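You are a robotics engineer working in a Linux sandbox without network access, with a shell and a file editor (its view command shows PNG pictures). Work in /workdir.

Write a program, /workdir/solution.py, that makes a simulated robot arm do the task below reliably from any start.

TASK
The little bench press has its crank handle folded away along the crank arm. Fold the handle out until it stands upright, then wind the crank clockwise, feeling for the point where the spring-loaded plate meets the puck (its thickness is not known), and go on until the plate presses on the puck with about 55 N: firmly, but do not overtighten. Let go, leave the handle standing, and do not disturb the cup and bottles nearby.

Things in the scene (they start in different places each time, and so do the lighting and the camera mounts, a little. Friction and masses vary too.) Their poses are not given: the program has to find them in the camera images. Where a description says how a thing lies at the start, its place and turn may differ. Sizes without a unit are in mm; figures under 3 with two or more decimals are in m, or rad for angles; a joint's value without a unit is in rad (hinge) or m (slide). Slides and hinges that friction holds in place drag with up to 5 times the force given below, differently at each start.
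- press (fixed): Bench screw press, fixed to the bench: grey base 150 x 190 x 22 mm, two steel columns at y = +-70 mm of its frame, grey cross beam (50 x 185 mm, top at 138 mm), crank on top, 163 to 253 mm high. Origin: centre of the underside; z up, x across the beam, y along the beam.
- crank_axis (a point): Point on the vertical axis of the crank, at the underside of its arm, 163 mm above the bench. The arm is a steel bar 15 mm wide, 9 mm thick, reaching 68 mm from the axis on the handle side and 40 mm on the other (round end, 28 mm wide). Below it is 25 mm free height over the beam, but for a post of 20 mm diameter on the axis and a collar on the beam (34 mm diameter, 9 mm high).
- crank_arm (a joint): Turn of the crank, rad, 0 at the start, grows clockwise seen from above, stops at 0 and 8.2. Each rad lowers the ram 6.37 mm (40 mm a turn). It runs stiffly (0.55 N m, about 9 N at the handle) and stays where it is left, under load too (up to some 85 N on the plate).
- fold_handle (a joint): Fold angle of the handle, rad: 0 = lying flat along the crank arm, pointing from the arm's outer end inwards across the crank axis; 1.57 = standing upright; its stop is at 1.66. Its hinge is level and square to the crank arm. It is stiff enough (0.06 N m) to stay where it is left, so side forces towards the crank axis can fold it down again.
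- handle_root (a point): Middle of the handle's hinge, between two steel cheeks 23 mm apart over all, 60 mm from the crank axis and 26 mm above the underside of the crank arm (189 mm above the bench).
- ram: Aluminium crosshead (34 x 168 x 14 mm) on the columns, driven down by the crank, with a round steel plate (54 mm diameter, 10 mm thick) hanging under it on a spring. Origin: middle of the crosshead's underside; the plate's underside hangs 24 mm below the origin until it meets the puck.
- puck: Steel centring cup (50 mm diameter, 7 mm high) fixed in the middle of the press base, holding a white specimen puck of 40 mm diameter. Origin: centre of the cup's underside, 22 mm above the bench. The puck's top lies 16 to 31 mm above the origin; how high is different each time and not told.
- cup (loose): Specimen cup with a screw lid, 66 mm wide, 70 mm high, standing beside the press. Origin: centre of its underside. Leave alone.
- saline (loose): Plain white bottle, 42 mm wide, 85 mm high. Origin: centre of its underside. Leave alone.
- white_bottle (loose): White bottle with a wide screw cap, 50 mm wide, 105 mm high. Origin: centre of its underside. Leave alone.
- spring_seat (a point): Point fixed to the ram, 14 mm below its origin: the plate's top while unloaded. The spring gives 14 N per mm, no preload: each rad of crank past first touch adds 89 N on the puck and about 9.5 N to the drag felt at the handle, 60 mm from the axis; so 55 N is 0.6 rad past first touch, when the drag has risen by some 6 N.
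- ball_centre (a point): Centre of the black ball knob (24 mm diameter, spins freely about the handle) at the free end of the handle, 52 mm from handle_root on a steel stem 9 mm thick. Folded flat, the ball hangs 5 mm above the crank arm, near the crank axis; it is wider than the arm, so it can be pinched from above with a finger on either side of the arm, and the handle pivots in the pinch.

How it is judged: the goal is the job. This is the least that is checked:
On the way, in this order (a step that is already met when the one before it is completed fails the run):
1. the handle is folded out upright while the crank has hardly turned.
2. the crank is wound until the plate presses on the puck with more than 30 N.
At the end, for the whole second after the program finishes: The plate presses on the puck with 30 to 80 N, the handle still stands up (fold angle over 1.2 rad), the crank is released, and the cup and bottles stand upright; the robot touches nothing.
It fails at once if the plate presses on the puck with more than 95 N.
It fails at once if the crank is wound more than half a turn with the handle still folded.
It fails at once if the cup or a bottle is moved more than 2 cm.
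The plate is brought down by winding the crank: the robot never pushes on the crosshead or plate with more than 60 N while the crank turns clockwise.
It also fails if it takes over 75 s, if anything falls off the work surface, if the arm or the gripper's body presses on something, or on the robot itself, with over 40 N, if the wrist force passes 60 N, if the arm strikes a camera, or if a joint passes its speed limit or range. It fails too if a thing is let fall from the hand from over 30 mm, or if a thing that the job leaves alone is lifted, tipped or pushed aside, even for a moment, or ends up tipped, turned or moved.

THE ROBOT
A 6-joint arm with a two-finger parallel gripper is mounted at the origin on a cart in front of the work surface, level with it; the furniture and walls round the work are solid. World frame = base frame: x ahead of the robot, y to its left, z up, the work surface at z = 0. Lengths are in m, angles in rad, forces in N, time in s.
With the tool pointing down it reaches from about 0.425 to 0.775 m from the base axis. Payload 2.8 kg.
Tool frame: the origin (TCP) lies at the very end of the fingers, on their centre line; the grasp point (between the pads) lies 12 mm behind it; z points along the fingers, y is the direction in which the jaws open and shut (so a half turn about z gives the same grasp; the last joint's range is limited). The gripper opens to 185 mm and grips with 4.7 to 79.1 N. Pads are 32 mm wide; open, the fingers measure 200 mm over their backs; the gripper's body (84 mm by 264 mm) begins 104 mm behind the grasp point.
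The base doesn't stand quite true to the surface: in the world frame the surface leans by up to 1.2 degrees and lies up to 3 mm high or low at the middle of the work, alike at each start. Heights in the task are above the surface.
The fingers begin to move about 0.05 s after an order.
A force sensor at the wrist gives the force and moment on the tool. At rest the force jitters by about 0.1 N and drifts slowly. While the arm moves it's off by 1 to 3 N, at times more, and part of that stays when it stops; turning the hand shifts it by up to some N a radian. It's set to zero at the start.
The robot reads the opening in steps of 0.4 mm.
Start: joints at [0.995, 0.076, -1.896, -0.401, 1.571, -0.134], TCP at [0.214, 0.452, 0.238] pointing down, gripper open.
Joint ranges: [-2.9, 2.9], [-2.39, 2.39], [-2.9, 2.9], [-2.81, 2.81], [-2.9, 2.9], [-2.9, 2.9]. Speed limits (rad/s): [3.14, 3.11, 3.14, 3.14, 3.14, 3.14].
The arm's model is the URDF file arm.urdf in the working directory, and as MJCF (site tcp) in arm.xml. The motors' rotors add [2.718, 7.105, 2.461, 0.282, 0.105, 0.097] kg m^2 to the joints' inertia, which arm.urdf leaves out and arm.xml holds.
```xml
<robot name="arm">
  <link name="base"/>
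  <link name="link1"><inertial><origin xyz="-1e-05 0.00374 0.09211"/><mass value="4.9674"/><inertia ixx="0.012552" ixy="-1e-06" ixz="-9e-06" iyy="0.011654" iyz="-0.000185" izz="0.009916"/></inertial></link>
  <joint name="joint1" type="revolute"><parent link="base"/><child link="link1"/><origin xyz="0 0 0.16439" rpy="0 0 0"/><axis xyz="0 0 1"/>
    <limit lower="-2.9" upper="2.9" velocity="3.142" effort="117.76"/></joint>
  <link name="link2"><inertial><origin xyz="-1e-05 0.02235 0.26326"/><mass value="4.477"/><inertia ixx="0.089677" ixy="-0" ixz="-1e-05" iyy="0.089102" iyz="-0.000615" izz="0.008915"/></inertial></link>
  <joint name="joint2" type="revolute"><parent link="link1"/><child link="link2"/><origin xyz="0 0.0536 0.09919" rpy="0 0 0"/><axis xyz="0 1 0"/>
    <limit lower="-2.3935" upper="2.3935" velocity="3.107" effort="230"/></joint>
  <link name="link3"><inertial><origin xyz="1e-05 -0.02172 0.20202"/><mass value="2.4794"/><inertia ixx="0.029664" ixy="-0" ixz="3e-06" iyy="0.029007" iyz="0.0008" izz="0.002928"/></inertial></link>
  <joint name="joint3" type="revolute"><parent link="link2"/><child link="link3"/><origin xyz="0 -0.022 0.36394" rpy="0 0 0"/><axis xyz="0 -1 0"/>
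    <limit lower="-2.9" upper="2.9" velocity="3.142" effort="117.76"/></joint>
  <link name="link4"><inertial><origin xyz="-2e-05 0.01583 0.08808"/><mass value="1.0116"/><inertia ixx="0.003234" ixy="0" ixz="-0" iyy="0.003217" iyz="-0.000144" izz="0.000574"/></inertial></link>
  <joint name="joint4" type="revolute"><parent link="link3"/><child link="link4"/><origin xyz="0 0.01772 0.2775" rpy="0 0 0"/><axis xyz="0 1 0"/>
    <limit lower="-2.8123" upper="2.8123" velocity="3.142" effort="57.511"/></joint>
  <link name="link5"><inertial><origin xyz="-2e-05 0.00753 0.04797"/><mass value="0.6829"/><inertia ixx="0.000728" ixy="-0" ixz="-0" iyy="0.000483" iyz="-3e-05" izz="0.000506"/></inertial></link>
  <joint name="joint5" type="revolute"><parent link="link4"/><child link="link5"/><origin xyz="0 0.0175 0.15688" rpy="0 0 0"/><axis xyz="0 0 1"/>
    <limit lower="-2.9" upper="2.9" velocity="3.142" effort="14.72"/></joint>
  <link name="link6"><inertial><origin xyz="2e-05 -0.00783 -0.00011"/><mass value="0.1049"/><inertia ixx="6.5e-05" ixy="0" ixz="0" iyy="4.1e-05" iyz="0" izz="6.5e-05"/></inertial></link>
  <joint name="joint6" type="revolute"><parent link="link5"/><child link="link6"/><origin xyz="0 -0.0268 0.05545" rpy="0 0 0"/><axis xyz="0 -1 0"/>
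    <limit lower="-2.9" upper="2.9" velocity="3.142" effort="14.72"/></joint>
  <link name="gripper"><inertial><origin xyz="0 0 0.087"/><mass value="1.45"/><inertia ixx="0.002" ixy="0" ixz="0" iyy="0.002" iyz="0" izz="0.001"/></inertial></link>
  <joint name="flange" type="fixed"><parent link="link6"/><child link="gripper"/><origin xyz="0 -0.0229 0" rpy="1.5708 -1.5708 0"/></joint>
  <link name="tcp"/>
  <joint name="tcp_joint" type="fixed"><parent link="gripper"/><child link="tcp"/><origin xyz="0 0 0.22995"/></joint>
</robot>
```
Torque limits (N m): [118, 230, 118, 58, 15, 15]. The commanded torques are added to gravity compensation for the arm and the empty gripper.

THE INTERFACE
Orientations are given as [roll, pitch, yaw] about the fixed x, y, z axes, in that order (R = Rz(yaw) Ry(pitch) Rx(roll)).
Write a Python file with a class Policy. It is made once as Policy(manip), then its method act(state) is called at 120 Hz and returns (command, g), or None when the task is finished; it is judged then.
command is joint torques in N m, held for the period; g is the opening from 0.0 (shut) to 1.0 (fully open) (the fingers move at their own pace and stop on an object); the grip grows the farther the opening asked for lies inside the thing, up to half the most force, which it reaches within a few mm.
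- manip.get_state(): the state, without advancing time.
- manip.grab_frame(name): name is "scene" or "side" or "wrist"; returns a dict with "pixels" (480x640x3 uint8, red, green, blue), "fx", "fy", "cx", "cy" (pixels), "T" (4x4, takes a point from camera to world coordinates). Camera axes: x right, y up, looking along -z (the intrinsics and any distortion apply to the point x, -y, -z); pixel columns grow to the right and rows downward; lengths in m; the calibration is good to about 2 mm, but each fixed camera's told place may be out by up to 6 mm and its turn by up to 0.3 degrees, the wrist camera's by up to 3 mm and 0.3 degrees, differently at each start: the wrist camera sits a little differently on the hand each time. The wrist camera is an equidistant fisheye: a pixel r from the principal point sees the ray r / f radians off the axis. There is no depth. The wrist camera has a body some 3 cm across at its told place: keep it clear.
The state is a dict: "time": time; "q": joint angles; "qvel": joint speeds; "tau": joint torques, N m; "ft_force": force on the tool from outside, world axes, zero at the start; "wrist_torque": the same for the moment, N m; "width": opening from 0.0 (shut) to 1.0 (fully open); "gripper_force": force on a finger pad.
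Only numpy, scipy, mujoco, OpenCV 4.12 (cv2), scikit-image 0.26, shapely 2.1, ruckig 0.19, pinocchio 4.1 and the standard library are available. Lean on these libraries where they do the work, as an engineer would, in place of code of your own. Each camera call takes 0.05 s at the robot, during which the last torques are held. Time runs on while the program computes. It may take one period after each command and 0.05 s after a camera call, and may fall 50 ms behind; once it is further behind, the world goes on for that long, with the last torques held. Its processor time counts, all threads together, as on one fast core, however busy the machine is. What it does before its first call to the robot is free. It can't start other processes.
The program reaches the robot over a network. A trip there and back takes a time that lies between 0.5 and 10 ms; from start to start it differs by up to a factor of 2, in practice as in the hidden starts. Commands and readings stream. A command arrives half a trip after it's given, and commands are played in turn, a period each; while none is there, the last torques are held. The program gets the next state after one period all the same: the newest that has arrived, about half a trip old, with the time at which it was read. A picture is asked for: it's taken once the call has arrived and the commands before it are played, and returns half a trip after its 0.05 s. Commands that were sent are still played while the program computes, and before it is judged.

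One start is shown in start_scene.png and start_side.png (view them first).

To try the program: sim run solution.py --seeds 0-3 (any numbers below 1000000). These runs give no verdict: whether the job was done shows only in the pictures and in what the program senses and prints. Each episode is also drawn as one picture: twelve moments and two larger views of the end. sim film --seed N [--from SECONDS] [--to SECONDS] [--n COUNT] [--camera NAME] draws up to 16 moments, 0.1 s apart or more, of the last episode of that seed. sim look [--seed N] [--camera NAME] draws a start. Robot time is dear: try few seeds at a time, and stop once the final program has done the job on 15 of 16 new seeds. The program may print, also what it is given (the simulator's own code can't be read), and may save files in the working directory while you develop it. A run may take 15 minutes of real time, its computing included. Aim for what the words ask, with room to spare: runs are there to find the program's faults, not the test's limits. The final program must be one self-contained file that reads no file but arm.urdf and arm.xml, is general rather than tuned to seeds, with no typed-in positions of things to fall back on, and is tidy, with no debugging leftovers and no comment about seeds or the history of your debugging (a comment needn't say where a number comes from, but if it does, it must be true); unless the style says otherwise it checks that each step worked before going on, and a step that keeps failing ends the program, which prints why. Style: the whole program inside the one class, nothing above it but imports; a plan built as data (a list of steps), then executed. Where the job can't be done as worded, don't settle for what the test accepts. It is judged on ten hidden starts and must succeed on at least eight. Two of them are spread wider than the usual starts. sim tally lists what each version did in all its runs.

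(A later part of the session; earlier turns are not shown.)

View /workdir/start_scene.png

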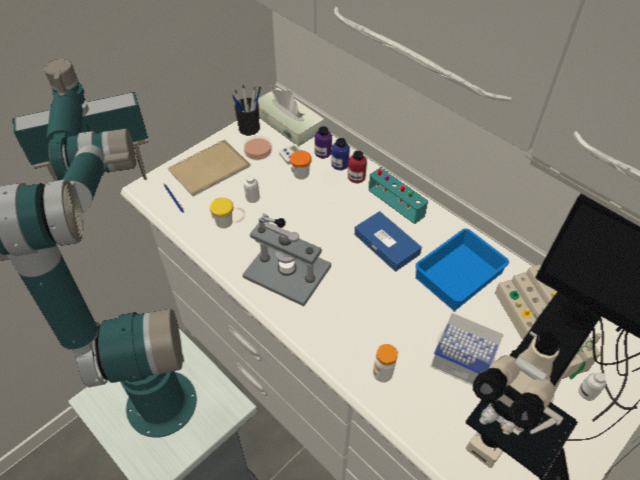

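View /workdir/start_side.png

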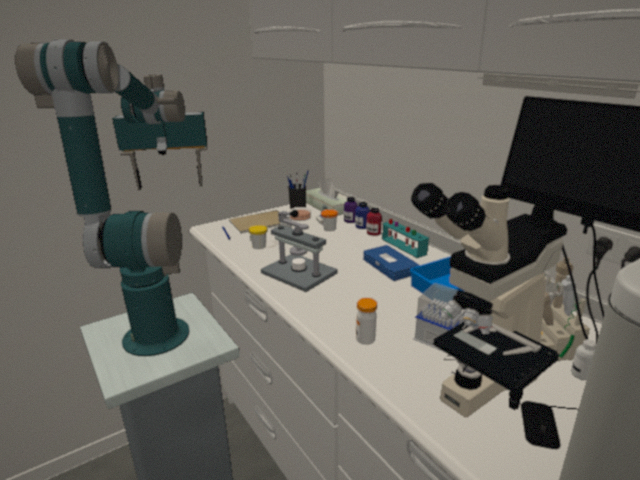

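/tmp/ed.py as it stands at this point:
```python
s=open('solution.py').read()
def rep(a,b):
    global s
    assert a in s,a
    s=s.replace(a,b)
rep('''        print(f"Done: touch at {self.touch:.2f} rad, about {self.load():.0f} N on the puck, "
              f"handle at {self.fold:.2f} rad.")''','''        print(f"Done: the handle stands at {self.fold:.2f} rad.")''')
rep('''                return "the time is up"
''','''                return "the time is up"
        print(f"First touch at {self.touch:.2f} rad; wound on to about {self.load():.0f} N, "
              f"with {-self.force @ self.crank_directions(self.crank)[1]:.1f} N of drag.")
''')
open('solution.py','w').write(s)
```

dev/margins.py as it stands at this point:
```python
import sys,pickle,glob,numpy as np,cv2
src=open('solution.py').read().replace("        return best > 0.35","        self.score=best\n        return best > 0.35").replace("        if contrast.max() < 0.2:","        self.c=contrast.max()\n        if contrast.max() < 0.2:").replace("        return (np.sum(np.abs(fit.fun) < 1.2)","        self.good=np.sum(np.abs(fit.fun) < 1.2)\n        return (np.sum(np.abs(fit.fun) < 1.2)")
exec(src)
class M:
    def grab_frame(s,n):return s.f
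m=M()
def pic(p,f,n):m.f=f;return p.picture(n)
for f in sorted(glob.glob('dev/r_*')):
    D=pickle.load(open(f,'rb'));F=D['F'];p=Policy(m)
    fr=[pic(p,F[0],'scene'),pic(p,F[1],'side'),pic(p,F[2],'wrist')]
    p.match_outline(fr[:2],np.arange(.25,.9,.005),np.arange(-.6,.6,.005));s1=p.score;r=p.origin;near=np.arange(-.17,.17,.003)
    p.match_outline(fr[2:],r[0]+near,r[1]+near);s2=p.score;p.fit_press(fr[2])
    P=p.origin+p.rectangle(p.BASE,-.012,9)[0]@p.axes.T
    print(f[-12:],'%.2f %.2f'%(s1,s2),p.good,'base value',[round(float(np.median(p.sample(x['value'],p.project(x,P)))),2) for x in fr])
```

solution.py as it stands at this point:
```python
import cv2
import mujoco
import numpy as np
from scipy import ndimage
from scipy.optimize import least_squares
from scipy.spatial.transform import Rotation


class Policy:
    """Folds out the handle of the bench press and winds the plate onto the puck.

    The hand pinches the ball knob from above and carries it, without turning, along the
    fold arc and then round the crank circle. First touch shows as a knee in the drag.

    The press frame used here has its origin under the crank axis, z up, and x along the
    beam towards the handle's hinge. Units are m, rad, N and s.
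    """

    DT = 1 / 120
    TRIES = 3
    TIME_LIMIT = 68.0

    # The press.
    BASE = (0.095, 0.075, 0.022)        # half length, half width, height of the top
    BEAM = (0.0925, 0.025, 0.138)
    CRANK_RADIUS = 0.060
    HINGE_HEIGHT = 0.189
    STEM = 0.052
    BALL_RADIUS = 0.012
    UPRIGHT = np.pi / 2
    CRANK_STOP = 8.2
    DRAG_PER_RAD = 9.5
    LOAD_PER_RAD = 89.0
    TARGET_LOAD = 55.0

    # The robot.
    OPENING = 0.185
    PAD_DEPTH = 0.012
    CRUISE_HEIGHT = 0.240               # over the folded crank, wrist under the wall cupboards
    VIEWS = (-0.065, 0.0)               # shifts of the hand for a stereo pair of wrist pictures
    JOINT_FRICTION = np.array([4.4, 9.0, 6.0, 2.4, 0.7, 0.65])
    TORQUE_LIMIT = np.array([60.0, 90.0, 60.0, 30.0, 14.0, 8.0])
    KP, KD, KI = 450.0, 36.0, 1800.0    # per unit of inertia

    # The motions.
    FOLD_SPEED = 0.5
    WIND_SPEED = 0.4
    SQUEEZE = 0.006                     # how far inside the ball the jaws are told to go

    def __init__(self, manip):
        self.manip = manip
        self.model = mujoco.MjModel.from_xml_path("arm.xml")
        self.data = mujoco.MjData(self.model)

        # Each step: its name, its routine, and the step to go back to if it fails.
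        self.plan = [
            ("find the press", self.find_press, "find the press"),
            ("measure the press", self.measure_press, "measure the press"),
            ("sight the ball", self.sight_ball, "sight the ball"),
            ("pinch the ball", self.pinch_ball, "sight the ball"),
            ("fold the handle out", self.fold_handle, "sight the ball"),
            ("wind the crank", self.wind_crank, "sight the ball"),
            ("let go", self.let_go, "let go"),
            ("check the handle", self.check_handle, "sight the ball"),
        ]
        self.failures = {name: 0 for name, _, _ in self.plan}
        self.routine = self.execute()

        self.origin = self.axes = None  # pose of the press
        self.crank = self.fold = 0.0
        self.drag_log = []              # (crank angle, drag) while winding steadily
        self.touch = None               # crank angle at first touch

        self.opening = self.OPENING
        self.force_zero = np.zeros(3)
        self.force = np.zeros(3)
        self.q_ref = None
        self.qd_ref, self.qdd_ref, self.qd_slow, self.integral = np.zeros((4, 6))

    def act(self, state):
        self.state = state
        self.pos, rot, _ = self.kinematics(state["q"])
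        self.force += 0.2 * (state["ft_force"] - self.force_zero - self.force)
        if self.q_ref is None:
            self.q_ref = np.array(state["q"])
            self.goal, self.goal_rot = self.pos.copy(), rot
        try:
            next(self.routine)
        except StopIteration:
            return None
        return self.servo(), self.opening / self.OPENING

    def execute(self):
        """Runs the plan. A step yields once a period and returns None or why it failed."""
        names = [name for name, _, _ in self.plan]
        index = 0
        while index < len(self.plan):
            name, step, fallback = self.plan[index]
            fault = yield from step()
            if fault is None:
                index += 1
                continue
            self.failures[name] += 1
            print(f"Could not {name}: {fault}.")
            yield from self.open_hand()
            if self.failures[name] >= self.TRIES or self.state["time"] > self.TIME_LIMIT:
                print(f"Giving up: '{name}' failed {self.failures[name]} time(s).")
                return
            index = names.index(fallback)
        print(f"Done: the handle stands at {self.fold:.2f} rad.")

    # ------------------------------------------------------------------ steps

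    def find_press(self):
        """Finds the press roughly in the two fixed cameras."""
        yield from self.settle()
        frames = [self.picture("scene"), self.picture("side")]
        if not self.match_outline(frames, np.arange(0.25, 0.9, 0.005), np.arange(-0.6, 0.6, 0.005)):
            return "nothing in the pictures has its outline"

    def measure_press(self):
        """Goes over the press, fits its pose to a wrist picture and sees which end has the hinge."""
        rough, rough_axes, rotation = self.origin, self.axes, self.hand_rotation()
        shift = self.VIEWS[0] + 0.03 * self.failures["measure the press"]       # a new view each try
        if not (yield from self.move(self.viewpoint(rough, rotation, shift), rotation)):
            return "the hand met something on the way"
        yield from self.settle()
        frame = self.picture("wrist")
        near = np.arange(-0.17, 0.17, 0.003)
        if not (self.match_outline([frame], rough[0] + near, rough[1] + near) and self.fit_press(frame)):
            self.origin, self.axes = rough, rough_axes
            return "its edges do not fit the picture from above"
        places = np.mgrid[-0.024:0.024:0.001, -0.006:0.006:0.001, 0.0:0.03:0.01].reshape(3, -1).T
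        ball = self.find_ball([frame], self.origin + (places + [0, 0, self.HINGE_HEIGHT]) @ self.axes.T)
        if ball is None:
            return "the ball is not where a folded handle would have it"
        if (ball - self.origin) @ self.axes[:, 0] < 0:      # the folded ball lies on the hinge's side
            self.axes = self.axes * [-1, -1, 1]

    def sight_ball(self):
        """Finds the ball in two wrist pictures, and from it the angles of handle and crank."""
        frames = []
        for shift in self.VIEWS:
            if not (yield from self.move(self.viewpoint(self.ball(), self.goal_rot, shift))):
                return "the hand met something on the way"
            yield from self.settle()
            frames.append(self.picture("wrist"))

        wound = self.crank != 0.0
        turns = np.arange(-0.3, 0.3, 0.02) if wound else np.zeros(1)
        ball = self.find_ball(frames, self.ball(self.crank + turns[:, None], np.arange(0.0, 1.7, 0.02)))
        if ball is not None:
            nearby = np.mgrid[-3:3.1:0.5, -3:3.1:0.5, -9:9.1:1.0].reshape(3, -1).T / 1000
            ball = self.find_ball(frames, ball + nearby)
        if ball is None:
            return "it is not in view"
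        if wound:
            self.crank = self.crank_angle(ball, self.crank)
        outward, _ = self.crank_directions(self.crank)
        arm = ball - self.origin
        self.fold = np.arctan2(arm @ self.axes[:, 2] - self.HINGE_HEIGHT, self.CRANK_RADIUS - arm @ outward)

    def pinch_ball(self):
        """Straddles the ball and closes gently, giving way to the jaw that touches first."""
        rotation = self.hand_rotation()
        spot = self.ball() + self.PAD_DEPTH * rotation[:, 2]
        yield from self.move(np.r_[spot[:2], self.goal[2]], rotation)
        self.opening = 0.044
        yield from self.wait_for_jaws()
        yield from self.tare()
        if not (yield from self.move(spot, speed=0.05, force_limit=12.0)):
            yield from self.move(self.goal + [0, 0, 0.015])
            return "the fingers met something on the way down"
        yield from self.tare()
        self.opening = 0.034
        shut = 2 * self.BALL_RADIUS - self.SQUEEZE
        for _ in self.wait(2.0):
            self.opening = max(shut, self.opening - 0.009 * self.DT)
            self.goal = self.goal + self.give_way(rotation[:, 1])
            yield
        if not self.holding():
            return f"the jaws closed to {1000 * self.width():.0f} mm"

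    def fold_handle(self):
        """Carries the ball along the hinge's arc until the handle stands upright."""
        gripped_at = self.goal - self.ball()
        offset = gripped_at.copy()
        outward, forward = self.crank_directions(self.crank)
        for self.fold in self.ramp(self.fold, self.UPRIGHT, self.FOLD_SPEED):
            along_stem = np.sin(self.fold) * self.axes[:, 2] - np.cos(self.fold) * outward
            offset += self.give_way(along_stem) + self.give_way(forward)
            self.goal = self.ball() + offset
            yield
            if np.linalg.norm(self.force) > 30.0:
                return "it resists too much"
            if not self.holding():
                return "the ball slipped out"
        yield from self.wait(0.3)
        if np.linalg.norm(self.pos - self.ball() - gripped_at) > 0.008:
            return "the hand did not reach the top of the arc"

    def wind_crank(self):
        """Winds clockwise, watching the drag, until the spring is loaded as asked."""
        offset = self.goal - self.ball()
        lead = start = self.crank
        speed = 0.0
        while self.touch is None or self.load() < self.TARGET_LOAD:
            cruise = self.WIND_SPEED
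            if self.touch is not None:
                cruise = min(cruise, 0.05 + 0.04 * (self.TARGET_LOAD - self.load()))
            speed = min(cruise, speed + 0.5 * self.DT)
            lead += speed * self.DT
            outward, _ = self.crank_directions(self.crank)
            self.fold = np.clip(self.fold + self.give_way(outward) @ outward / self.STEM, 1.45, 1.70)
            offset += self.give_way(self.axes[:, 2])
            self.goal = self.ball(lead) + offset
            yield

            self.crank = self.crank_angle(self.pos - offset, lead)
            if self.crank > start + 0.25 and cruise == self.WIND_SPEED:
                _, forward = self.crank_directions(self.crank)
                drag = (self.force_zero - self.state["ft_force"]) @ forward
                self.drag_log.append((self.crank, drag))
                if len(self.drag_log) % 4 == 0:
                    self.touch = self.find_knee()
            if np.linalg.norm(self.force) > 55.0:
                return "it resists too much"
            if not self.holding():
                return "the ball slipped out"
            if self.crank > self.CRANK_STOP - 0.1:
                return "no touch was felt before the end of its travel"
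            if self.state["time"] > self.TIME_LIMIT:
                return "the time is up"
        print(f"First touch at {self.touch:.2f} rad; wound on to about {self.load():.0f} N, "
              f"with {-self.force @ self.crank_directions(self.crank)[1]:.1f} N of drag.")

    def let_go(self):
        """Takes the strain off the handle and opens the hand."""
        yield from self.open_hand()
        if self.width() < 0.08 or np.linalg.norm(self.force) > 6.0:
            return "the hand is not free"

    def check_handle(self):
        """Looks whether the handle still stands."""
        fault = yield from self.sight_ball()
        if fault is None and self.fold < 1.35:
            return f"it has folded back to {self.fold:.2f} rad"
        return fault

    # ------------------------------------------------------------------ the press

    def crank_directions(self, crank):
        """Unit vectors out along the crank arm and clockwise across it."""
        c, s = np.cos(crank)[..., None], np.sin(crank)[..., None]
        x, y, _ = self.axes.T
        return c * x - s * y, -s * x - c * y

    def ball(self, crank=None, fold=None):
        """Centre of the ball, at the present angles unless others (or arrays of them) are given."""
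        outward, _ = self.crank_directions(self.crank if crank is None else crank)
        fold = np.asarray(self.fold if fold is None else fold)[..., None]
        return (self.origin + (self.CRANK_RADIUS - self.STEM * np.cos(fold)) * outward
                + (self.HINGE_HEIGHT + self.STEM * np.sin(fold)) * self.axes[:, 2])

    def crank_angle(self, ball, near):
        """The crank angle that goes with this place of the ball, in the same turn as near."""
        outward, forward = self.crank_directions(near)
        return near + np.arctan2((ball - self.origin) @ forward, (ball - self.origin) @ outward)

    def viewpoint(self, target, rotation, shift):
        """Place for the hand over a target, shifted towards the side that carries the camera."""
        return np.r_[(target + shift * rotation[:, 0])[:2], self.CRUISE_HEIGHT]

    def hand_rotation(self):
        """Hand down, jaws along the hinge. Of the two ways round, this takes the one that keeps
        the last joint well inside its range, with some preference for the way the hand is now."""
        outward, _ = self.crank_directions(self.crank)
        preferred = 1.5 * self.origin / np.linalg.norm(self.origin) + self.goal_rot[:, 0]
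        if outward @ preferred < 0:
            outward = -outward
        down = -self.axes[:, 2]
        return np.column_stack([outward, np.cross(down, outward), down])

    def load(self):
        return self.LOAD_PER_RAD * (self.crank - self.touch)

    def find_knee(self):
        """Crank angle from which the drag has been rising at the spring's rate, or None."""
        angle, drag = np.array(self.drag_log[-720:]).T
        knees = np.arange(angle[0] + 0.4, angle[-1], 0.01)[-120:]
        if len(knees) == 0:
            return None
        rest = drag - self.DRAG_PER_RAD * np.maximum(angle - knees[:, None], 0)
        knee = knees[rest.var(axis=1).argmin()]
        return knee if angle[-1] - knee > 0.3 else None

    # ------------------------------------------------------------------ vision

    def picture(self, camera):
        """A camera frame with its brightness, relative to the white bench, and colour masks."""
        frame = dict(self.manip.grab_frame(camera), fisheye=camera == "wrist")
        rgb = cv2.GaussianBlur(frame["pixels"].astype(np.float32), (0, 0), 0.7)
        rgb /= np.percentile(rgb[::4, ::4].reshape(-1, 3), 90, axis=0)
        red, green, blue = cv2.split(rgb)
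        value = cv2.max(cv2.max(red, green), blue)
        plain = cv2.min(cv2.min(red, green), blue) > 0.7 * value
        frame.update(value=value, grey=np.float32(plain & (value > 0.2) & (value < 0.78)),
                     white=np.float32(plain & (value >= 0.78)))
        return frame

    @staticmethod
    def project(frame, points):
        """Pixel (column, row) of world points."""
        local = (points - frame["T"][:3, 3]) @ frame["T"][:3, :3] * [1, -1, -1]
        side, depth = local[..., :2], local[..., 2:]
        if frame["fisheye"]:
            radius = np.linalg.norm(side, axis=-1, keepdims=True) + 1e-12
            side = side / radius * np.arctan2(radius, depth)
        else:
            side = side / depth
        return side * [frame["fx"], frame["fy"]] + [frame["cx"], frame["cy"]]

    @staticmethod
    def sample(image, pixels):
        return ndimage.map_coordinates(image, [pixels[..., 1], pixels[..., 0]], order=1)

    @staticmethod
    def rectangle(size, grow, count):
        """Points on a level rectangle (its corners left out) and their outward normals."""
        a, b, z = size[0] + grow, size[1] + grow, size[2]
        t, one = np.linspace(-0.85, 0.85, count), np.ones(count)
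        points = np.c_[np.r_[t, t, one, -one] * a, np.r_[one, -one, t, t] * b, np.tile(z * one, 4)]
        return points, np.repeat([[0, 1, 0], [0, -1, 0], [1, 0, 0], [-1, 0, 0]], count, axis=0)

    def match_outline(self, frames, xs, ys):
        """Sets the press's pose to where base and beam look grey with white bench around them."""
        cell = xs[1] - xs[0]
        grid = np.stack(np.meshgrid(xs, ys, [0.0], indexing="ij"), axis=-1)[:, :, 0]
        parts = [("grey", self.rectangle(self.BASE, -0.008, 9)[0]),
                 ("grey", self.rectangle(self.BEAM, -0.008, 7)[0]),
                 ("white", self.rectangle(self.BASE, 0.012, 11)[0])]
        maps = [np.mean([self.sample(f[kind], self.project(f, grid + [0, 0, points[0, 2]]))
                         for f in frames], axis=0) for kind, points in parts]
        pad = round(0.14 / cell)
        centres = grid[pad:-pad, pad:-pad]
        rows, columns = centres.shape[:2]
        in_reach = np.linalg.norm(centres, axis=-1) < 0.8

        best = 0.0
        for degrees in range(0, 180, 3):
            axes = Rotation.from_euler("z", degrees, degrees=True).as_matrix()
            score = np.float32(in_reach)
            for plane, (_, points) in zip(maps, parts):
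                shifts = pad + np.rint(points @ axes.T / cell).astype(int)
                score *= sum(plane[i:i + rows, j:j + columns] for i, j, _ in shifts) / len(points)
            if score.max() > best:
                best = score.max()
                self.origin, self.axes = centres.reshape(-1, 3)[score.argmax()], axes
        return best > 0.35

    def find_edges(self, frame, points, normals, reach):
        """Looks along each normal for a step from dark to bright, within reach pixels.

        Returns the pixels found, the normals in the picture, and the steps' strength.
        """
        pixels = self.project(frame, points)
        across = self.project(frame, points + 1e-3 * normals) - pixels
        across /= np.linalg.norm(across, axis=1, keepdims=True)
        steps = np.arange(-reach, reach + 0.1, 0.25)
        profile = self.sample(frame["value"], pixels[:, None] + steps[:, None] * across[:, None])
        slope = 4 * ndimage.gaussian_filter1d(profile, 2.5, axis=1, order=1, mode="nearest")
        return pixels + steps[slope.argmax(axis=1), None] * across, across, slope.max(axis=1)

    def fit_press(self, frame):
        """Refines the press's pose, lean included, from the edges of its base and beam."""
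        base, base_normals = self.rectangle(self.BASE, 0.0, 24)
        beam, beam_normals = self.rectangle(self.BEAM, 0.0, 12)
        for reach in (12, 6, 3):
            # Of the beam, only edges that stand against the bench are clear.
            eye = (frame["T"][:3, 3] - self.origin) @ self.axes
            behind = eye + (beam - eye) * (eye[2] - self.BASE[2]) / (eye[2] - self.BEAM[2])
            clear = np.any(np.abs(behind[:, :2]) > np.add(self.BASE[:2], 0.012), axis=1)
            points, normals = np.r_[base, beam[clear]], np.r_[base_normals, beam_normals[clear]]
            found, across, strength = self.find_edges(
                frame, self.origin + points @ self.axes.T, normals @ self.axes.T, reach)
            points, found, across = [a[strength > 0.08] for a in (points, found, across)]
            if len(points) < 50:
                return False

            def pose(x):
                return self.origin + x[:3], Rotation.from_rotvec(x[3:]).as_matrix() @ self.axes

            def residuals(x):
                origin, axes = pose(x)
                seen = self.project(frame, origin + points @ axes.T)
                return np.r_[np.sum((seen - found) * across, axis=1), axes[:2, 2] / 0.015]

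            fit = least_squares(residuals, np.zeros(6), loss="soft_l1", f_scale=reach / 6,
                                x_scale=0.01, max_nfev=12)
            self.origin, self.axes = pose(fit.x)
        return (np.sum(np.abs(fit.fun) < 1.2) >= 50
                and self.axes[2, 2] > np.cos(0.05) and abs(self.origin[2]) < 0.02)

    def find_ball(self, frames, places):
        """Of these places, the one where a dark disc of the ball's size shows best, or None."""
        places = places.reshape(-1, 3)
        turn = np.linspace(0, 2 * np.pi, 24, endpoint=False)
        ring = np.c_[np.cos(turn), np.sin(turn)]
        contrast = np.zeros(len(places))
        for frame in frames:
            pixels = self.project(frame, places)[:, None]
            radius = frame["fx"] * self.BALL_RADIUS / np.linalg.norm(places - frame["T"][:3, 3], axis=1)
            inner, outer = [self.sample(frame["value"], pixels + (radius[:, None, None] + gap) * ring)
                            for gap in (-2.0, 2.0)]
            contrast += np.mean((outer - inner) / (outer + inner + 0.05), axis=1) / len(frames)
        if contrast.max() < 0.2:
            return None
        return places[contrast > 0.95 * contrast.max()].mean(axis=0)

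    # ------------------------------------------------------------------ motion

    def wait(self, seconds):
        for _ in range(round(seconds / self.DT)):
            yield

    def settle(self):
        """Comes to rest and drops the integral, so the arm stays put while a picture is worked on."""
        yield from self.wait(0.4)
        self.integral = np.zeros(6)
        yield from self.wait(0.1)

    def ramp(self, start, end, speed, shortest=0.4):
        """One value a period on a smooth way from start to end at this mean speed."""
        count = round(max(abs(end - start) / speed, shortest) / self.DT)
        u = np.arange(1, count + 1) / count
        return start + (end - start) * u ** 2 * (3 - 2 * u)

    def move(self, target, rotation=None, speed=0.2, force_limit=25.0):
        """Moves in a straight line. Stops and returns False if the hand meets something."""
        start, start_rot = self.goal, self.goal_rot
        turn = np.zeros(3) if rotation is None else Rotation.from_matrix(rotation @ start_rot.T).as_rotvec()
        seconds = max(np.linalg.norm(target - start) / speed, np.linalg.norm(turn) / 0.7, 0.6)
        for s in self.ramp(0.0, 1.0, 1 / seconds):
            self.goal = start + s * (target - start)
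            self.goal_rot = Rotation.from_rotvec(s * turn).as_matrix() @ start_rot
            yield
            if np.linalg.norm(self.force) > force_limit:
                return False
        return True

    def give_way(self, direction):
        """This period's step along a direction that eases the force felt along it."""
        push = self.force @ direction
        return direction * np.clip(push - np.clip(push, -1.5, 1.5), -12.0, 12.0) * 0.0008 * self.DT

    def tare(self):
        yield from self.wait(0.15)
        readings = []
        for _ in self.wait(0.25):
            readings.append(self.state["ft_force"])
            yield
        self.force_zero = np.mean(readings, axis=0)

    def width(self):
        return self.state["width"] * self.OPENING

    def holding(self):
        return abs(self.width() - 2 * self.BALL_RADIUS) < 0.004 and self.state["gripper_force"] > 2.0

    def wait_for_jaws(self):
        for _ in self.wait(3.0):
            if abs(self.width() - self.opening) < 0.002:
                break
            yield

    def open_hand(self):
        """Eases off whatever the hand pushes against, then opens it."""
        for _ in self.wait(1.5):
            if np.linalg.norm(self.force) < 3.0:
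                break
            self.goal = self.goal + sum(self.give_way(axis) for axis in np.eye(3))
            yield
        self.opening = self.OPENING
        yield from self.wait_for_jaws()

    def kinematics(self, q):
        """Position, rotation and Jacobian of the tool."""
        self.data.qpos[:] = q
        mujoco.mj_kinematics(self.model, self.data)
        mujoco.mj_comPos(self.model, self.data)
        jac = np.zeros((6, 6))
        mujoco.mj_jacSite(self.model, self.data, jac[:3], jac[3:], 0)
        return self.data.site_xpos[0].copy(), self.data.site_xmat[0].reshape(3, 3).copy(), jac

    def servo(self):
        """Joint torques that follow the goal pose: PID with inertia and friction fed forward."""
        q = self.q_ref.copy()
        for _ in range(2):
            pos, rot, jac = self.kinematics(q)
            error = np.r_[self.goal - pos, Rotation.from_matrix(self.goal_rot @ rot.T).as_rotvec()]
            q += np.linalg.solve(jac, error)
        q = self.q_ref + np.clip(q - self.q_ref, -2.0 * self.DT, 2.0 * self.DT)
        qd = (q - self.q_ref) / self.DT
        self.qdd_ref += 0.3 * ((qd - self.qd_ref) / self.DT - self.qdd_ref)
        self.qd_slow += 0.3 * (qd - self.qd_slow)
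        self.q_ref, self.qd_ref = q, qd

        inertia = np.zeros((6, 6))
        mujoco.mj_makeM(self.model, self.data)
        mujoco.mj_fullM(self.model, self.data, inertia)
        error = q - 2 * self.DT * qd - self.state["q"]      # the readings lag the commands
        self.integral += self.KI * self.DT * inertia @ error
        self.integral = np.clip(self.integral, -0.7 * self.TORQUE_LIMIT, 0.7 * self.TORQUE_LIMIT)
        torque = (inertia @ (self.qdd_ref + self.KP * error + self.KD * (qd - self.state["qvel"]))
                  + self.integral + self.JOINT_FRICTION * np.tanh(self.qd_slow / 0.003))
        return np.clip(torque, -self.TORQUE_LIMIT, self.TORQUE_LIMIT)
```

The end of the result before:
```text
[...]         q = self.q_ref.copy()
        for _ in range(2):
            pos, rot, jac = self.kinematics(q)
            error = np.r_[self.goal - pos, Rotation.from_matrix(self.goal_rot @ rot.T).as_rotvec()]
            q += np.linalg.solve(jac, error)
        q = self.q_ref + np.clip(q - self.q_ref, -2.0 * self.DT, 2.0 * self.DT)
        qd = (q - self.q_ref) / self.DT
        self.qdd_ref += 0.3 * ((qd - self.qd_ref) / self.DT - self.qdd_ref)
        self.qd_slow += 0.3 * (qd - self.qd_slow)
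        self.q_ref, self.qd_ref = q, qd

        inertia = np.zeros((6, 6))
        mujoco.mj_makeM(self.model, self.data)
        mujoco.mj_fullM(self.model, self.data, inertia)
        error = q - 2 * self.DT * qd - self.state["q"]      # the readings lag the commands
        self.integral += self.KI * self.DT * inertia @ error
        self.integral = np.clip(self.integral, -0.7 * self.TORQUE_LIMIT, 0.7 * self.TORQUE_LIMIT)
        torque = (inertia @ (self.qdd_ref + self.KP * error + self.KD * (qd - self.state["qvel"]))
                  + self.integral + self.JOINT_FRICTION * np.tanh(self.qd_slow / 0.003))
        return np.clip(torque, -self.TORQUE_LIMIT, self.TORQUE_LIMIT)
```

```bash
cd /workdir; cat > /tmp/ed.py <<'E'
s=open('solution.py').read()
def rep(a,b):
    global s
    assert a in s,a
    s=s.replace(a,b)
rep('0.78','0.86')
rep('np.arange(0.25, 0.9, 0.005), np.arange(-0.6, 0.6, 0.005)','np.arange(0.19, 0.92, 0.005), np.arange(-0.6, 0.6, 0.005)')
rep('''        yield from self.move(np.r_[spot[:2], self.goal[2]], rotation)
''','''        if not (yield from self.move(np.r_[spot[:2], self.goal[2]], rotation)):
            return "the hand met something on the way"
''')
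rep('''        print(f"First touch at {self.touch:.2f} rad; wound on to about {self.load():.0f} N, "
              f"with {-self.force @ self.crank_directions(self.crank)[1]:.1f} N of drag.")
''','''        idle = np.median([drag for angle, drag in self.drag_log if angle < self.touch][-400:])
        loaded = -self.force @ self.crank_directions(self.crank)[1]
        print(f"First touch at {self.touch:.2f} rad, stopped at {self.crank:.2f} rad; "
              f"the drag rose from {idle:.1f} to {loaded:.1f} N.")
''')
rep('''        """Hand down, jaws along the hinge. Of the two ways round, this takes the one that keeps
        the last joint well inside its range, with some preference for the way the hand is now."""
''','''        """Hand down, jaws along the hinge, the way round that keeps the last joint in its range."""
''')
rep('''        """Sets the press's pose to where base and beam look grey with white bench around them."""
''','''        """Sets the press's pose to where base and beam look grey with white bench around them.

        The grid xs by ys must hold the whole press. Returns whether the match is convincing.
        """
''')
open('solution.py','w').write(s)
E
python /tmp/ed.py; sed -i 's/arange(.25,.9,/arange(.19,.92,/' dev/margins.py; python dev/margins.py; sim run solution.py --seeds 100-103
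```

```text
77897278.pkl 0.79 0.80 100 base value [0.62, 0.69, 0.6]
59260992.pkl 0.70 0.80 98 base value [0.57, 0.71, 0.58]
85770478.pkl 0.79 0.81 102 base value [0.7, 0.76, 0.64]
65113839.pkl 0.78 0.82 100 base value [0.58, 0.64, 0.55]
40628893.pkl 0.66 0.80 100 base value [0.6, 0.71, 0.62]
78954560.pkl 0.78 0.81 98 base value [0.63, 0.68, 0.55]
78613388.pkl 0.69 0.77 102 base value [0.62, 0.63, 0.57]
41320759.pkl 0.74 0.79 100 base value [0.63, 0.69, 0.57]
17304776.pkl 0.78 0.81 98 base value [0.63, 0.68, 0.55]
seed 100: ran (35.57 s)
  peaks (forces smoothed over 0.04 s; joint_speed as a share of its limit): {'wrist_N': 15.16, 'joint_speed': 0.25}
  printed:
    First touch at 5.12 rad, stopped at 5.74 rad; the drag rose from 8.9 to 15.2 N.
    Done: the handle stands at 1.58 rad.
seed 101: ran (36.86 s)
  peaks (forces smoothed over 0.04 s; joint_speed as a share of its limit): {'wrist_N': 15.37, 'joint_speed': 0.28}
  printed:
    First touch at 5.46 rad, stopped at 6.08 rad; the drag rose from 9.1 to 15.6 N.
    Done: the handle stands at 1.57 rad.
seed 102: ran (37.3 s)
  peaks (forces smoothed over 0.04 s; joint_speed as a share of its limit): {'wrist_N': 15.38, 'joint_speed': 0.24}
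  printed:
    First touch at 5.90 rad, stopped at 6.52 rad; the drag rose from 9.2 to 15.4 N.
    Done: the handle stands at 1.53 rad.
seed 103: ran (38.59 s)
  peaks (forces smoothed over 0.04 s; joint_speed as a share of its limit): {'wrist_N': 15.76, 'joint_speed': 0.36}
  printed:
    First touch at 6.14 rad, stopped at 6.75 rad; the drag rose from 9.1 to 15.3 N.
    Done: the handle stands at 1.55 rad.
seed 100 drawn, picture: /workdir/pics/film_20_100.png
seed 101 drawn, picture: /workdir/pics/film_20_101.png
seed 102 drawn, picture: /workdir/pics/film_20_102.png
seed 103 drawn, picture: /workdir/pics/film_20_103.png
4 run
```

```bash
cd /workdir; for r in 104-107 108-111 112-115; do sim run solution.py --seeds $r | grep -v -e printed -e drawn; done; sim tally; python - <<'E'
import cv2,glob,numpy as np
ims=[]
for s in range(100,116):
    im=cv2.imread(glob.glob(f'pics/film_*_{s}.png')[0]);a=cv2.resize(im[675:],(900,338));b=im[:225,:300]
    b=cv2.resize(im[40:190,50:250],(225,169));c=cv2.resize(im[490:640,950:1150],(225,169))
    t=np.hstack([np.vstack([b,c]),a[:,60:400],a[:,520:800]]);cv2.putText(t,str(s),(230,330),0,.8,(255,255,255),2);ims.append(t)
for k in(0,1):cv2.imwrite(f'/tmp/f{k}.png',np.vstack([np.hstack(ims[8*k+2*i:8*k+2*i+2]) for i in range(4)]))
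E
```

View /tmp/f0.png

View /tmp/f1.png

```text
seed 104: ran (37.0 s)
  peaks (forces smoothed over 0.04 s; joint_speed as a share of its limit): {'wrist_N': 15.36, 'joint_speed': 0.25}
    First touch at 5.67 rad, stopped at 6.29 rad; the drag rose from 9.0 to 15.5 N.
    Done: the handle stands at 1.51 rad.
seed 105: ran (35.14 s)
  peaks (forces smoothed over 0.04 s; joint_speed as a share of its limit): {'wrist_N': 15.43, 'joint_speed': 0.31}
    First touch at 5.13 rad, stopped at 5.75 rad; the drag rose from 9.2 to 15.4 N.
    Done: the handle stands at 1.59 rad.
seed 106: ran (36.48 s)
  peaks (forces smoothed over 0.04 s; joint_speed as a share of its limit): {'wrist_N': 15.36, 'joint_speed': 0.28}
    First touch at 5.35 rad, stopped at 5.97 rad; the drag rose from 9.0 to 15.3 N.
    Done: the handle stands at 1.57 rad.
seed 107: ran (36.83 s)
  peaks (forces smoothed over 0.04 s; joint_speed as a share of its limit): {'wrist_N': 15.34, 'joint_speed': 0.34}
    First touch at 5.55 rad, stopped at 6.16 rad; the drag rose from 9.0 to 15.4 N.
    Done: the handle stands at 1.58 rad.
4 run
seed 108: ran (37.53 s)
  peaks (forces smoothed over 0.04 s; joint_speed as a share of its limit): {'wrist_N': 15.32, 'joint_speed': 0.29}
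    First touch at 5.76 rad, stopped at 6.38 rad; the drag rose from 9.2 to 15.5 N.
    Done: the handle stands at 1.57 rad.
seed 109: ran (36.98 s)
  peaks (forces smoothed over 0.04 s; joint_speed as a share of its limit): {'wrist_N': 15.43, 'joint_speed': 0.37}
    First touch at 5.97 rad, stopped at 6.59 rad; the drag rose from 8.9 to 15.4 N.
    Done: the handle stands at 1.54 rad.
seed 110: ran (34.4 s)
  peaks (forces smoothed over 0.04 s; joint_speed as a share of its limit): {'wrist_N': 14.99, 'joint_speed': 0.33}
    First touch at 4.61 rad, stopped at 5.23 rad; the drag rose from 8.8 to 15.1 N.
    Done: the handle stands at 1.59 rad.
seed 111: ran (35.3 s)
  peaks (forces smoothed over 0.04 s; joint_speed as a share of its limit): {'wrist_N': 15.1, 'joint_speed': 0.36}
    First touch at 4.86 rad, stopped at 5.48 rad; the drag rose from 8.9 to 15.2 N.
    Done: the handle stands at 1.57 rad.
4 run
seed 112: ran (33.99 s)
  peaks (forces smoothed over 0.04 s; joint_speed as a share of its limit): {'wrist_N': 15.85, 'joint_speed': 0.26}
    First touch at 4.42 rad, stopped at 5.03 rad; the drag rose from 9.1 to 15.3 N.
    Done: the handle stands at 1.59 rad.
seed 113: ran (34.62 s)
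  peaks (forces smoothed over 0.04 s; joint_speed as a share of its limit): {'wrist_N': 15.48, 'joint_speed': 0.33}
    First touch at 4.41 rad, stopped at 5.03 rad; the drag rose from 9.0 to 15.3 N.
    Done: the handle stands at 1.59 rad.
seed 114: ran (38.19 s)
  peaks (forces smoothed over 0.04 s; joint_speed as a share of its limit): {'wrist_N': 15.34, 'joint_speed': 0.35}
    First touch at 6.07 rad, stopped at 6.69 rad; the drag rose from 9.1 to 15.3 N.
    Done: the handle stands at 1.56 rad.
seed 115: ran (33.37 s)
  peaks (forces smoothed over 0.04 s; joint_speed as a share of its limit): {'wrist_N': 15.44, 'joint_speed': 0.39}
    First touch at 4.30 rad, stopped at 4.91 rad; the drag rose from 8.9 to 15.5 N.
    Done: the handle stands at 1.59 rad.
4 run
version 1, dev/grab.py: 4 runs, on seeds 0-3; peak wrist force 0 N, highest fall 0 mm, largest shift of a thing to be left alone 0 mm
version 2, dev/base.py: 3 runs, on seeds 1-3; peak wrist force 3 N, highest fall 0 mm, largest shift of a thing to be left alone 0 mm
version 3, dev/logged.py: 2 runs, on seeds 1-2; peak wrist force 18 N, highest fall 0 mm, largest shift of a thing to be left alone 0 mm
version 4, dev/logged.py: 3 runs, on seeds 3-5; peak wrist force 16 N, highest fall 0 mm, largest shift of a thing to be left alone 0 mm
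version 5, dev/logged.py: 3 runs, on seeds 6-8; peak wrist force 15 N, highest fall 0 mm, largest shift of a thing to be left alone 0 mm
version 6, dev/inject.py: 1 runs, on seeds 7; peak wrist force 16 N, highest fall 0 mm, largest shift of a thing to be left alone 0 mm
version 7, solution.py as it stands: 16 runs, on seeds 100-115; peak wrist force 16 N, highest fall 0 mm, largest shift of a thing to be left alone 1 mm
```

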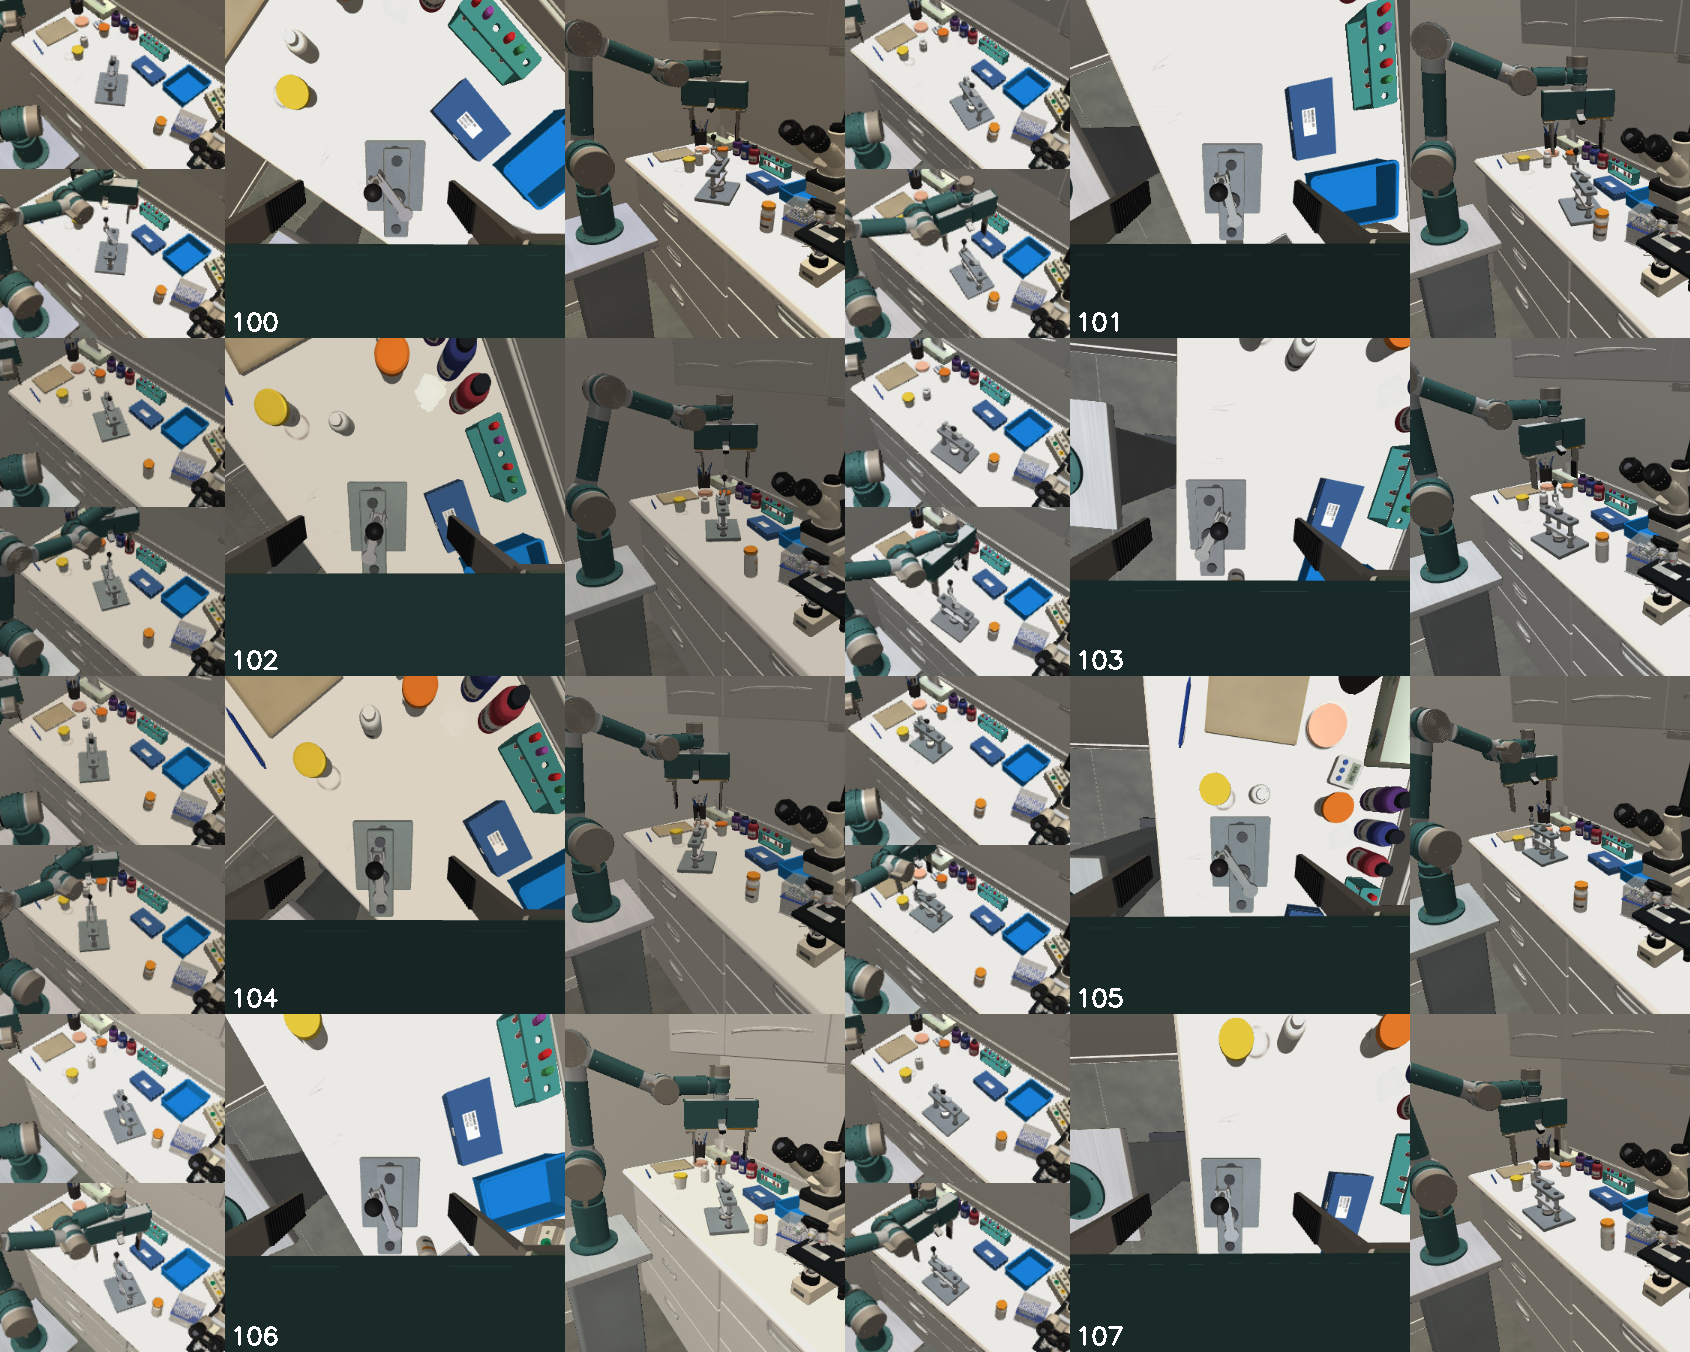

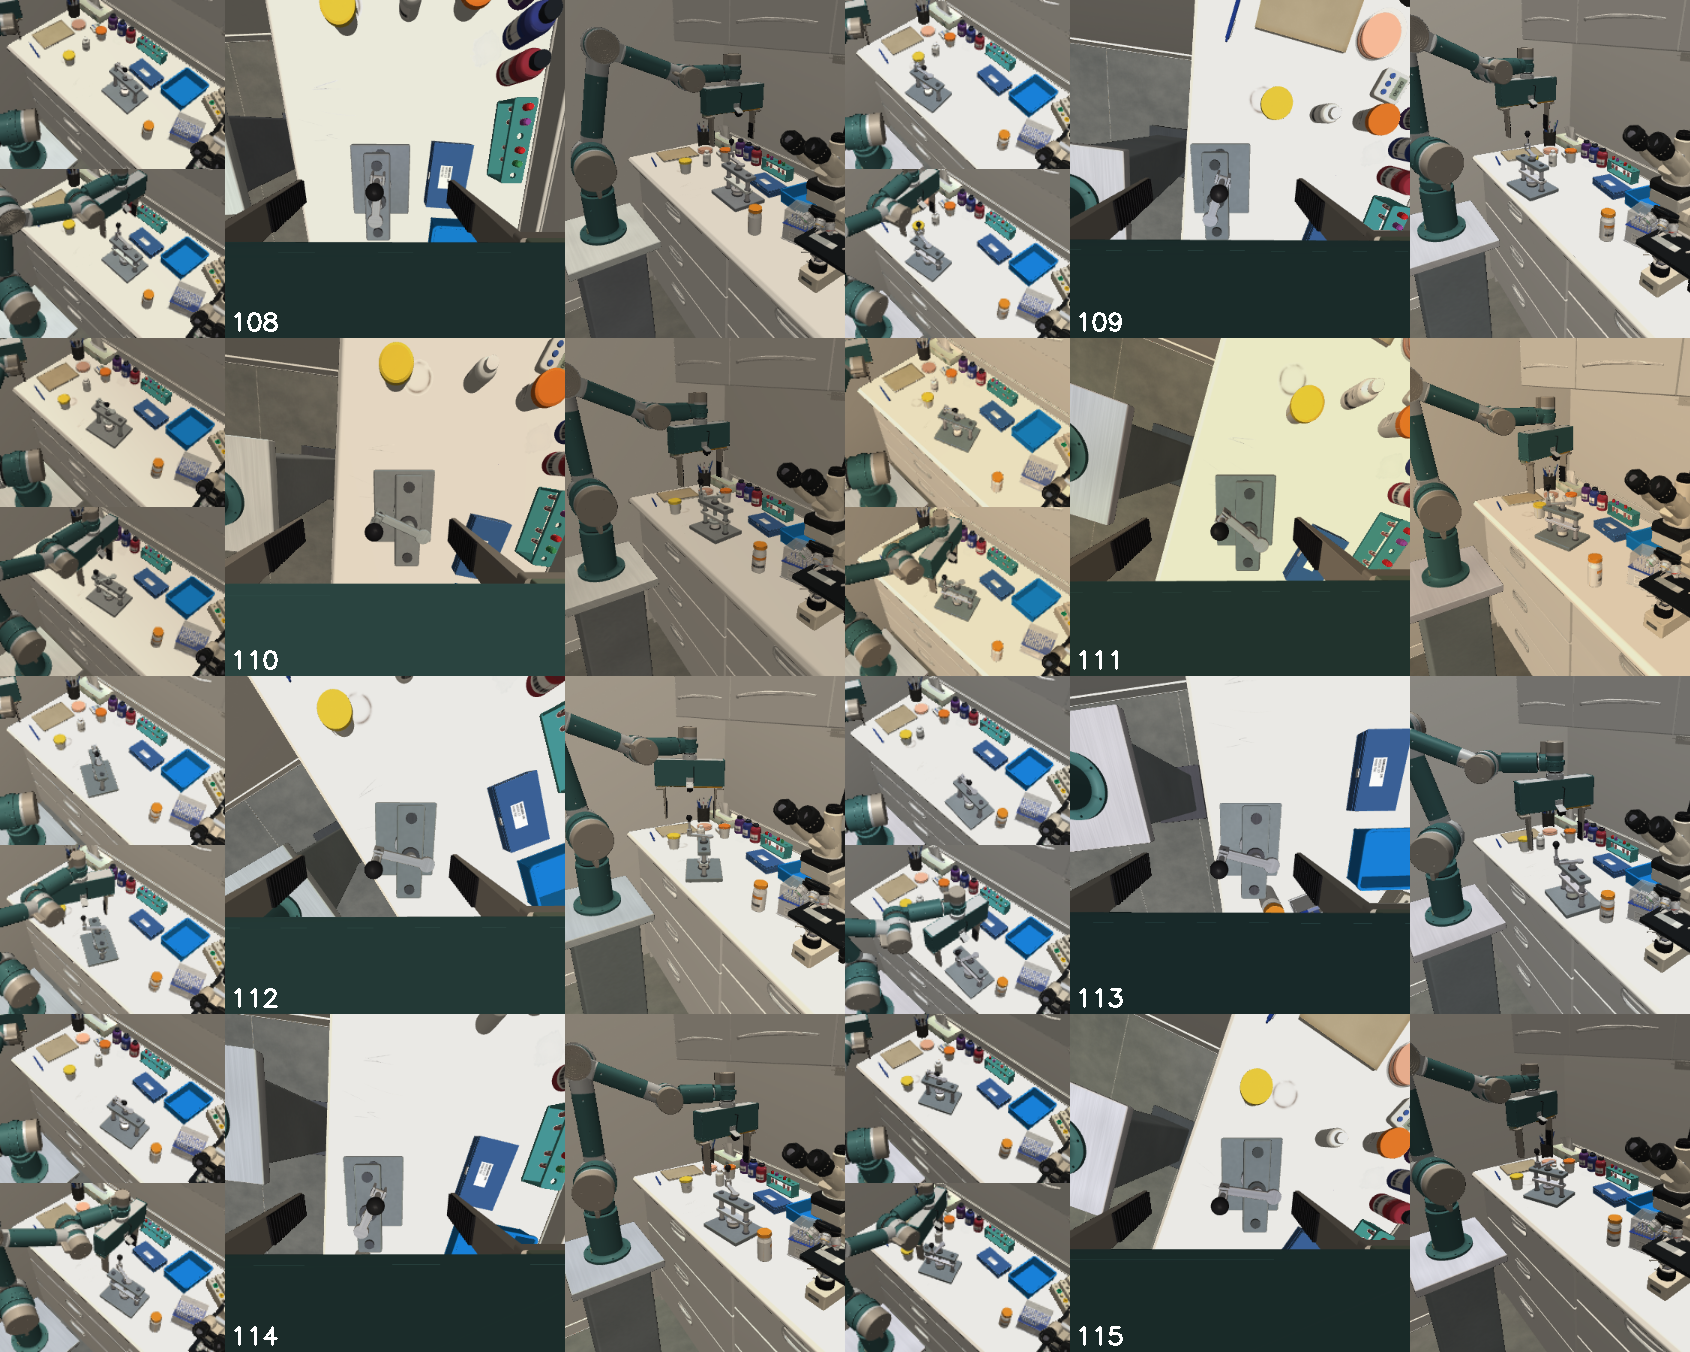

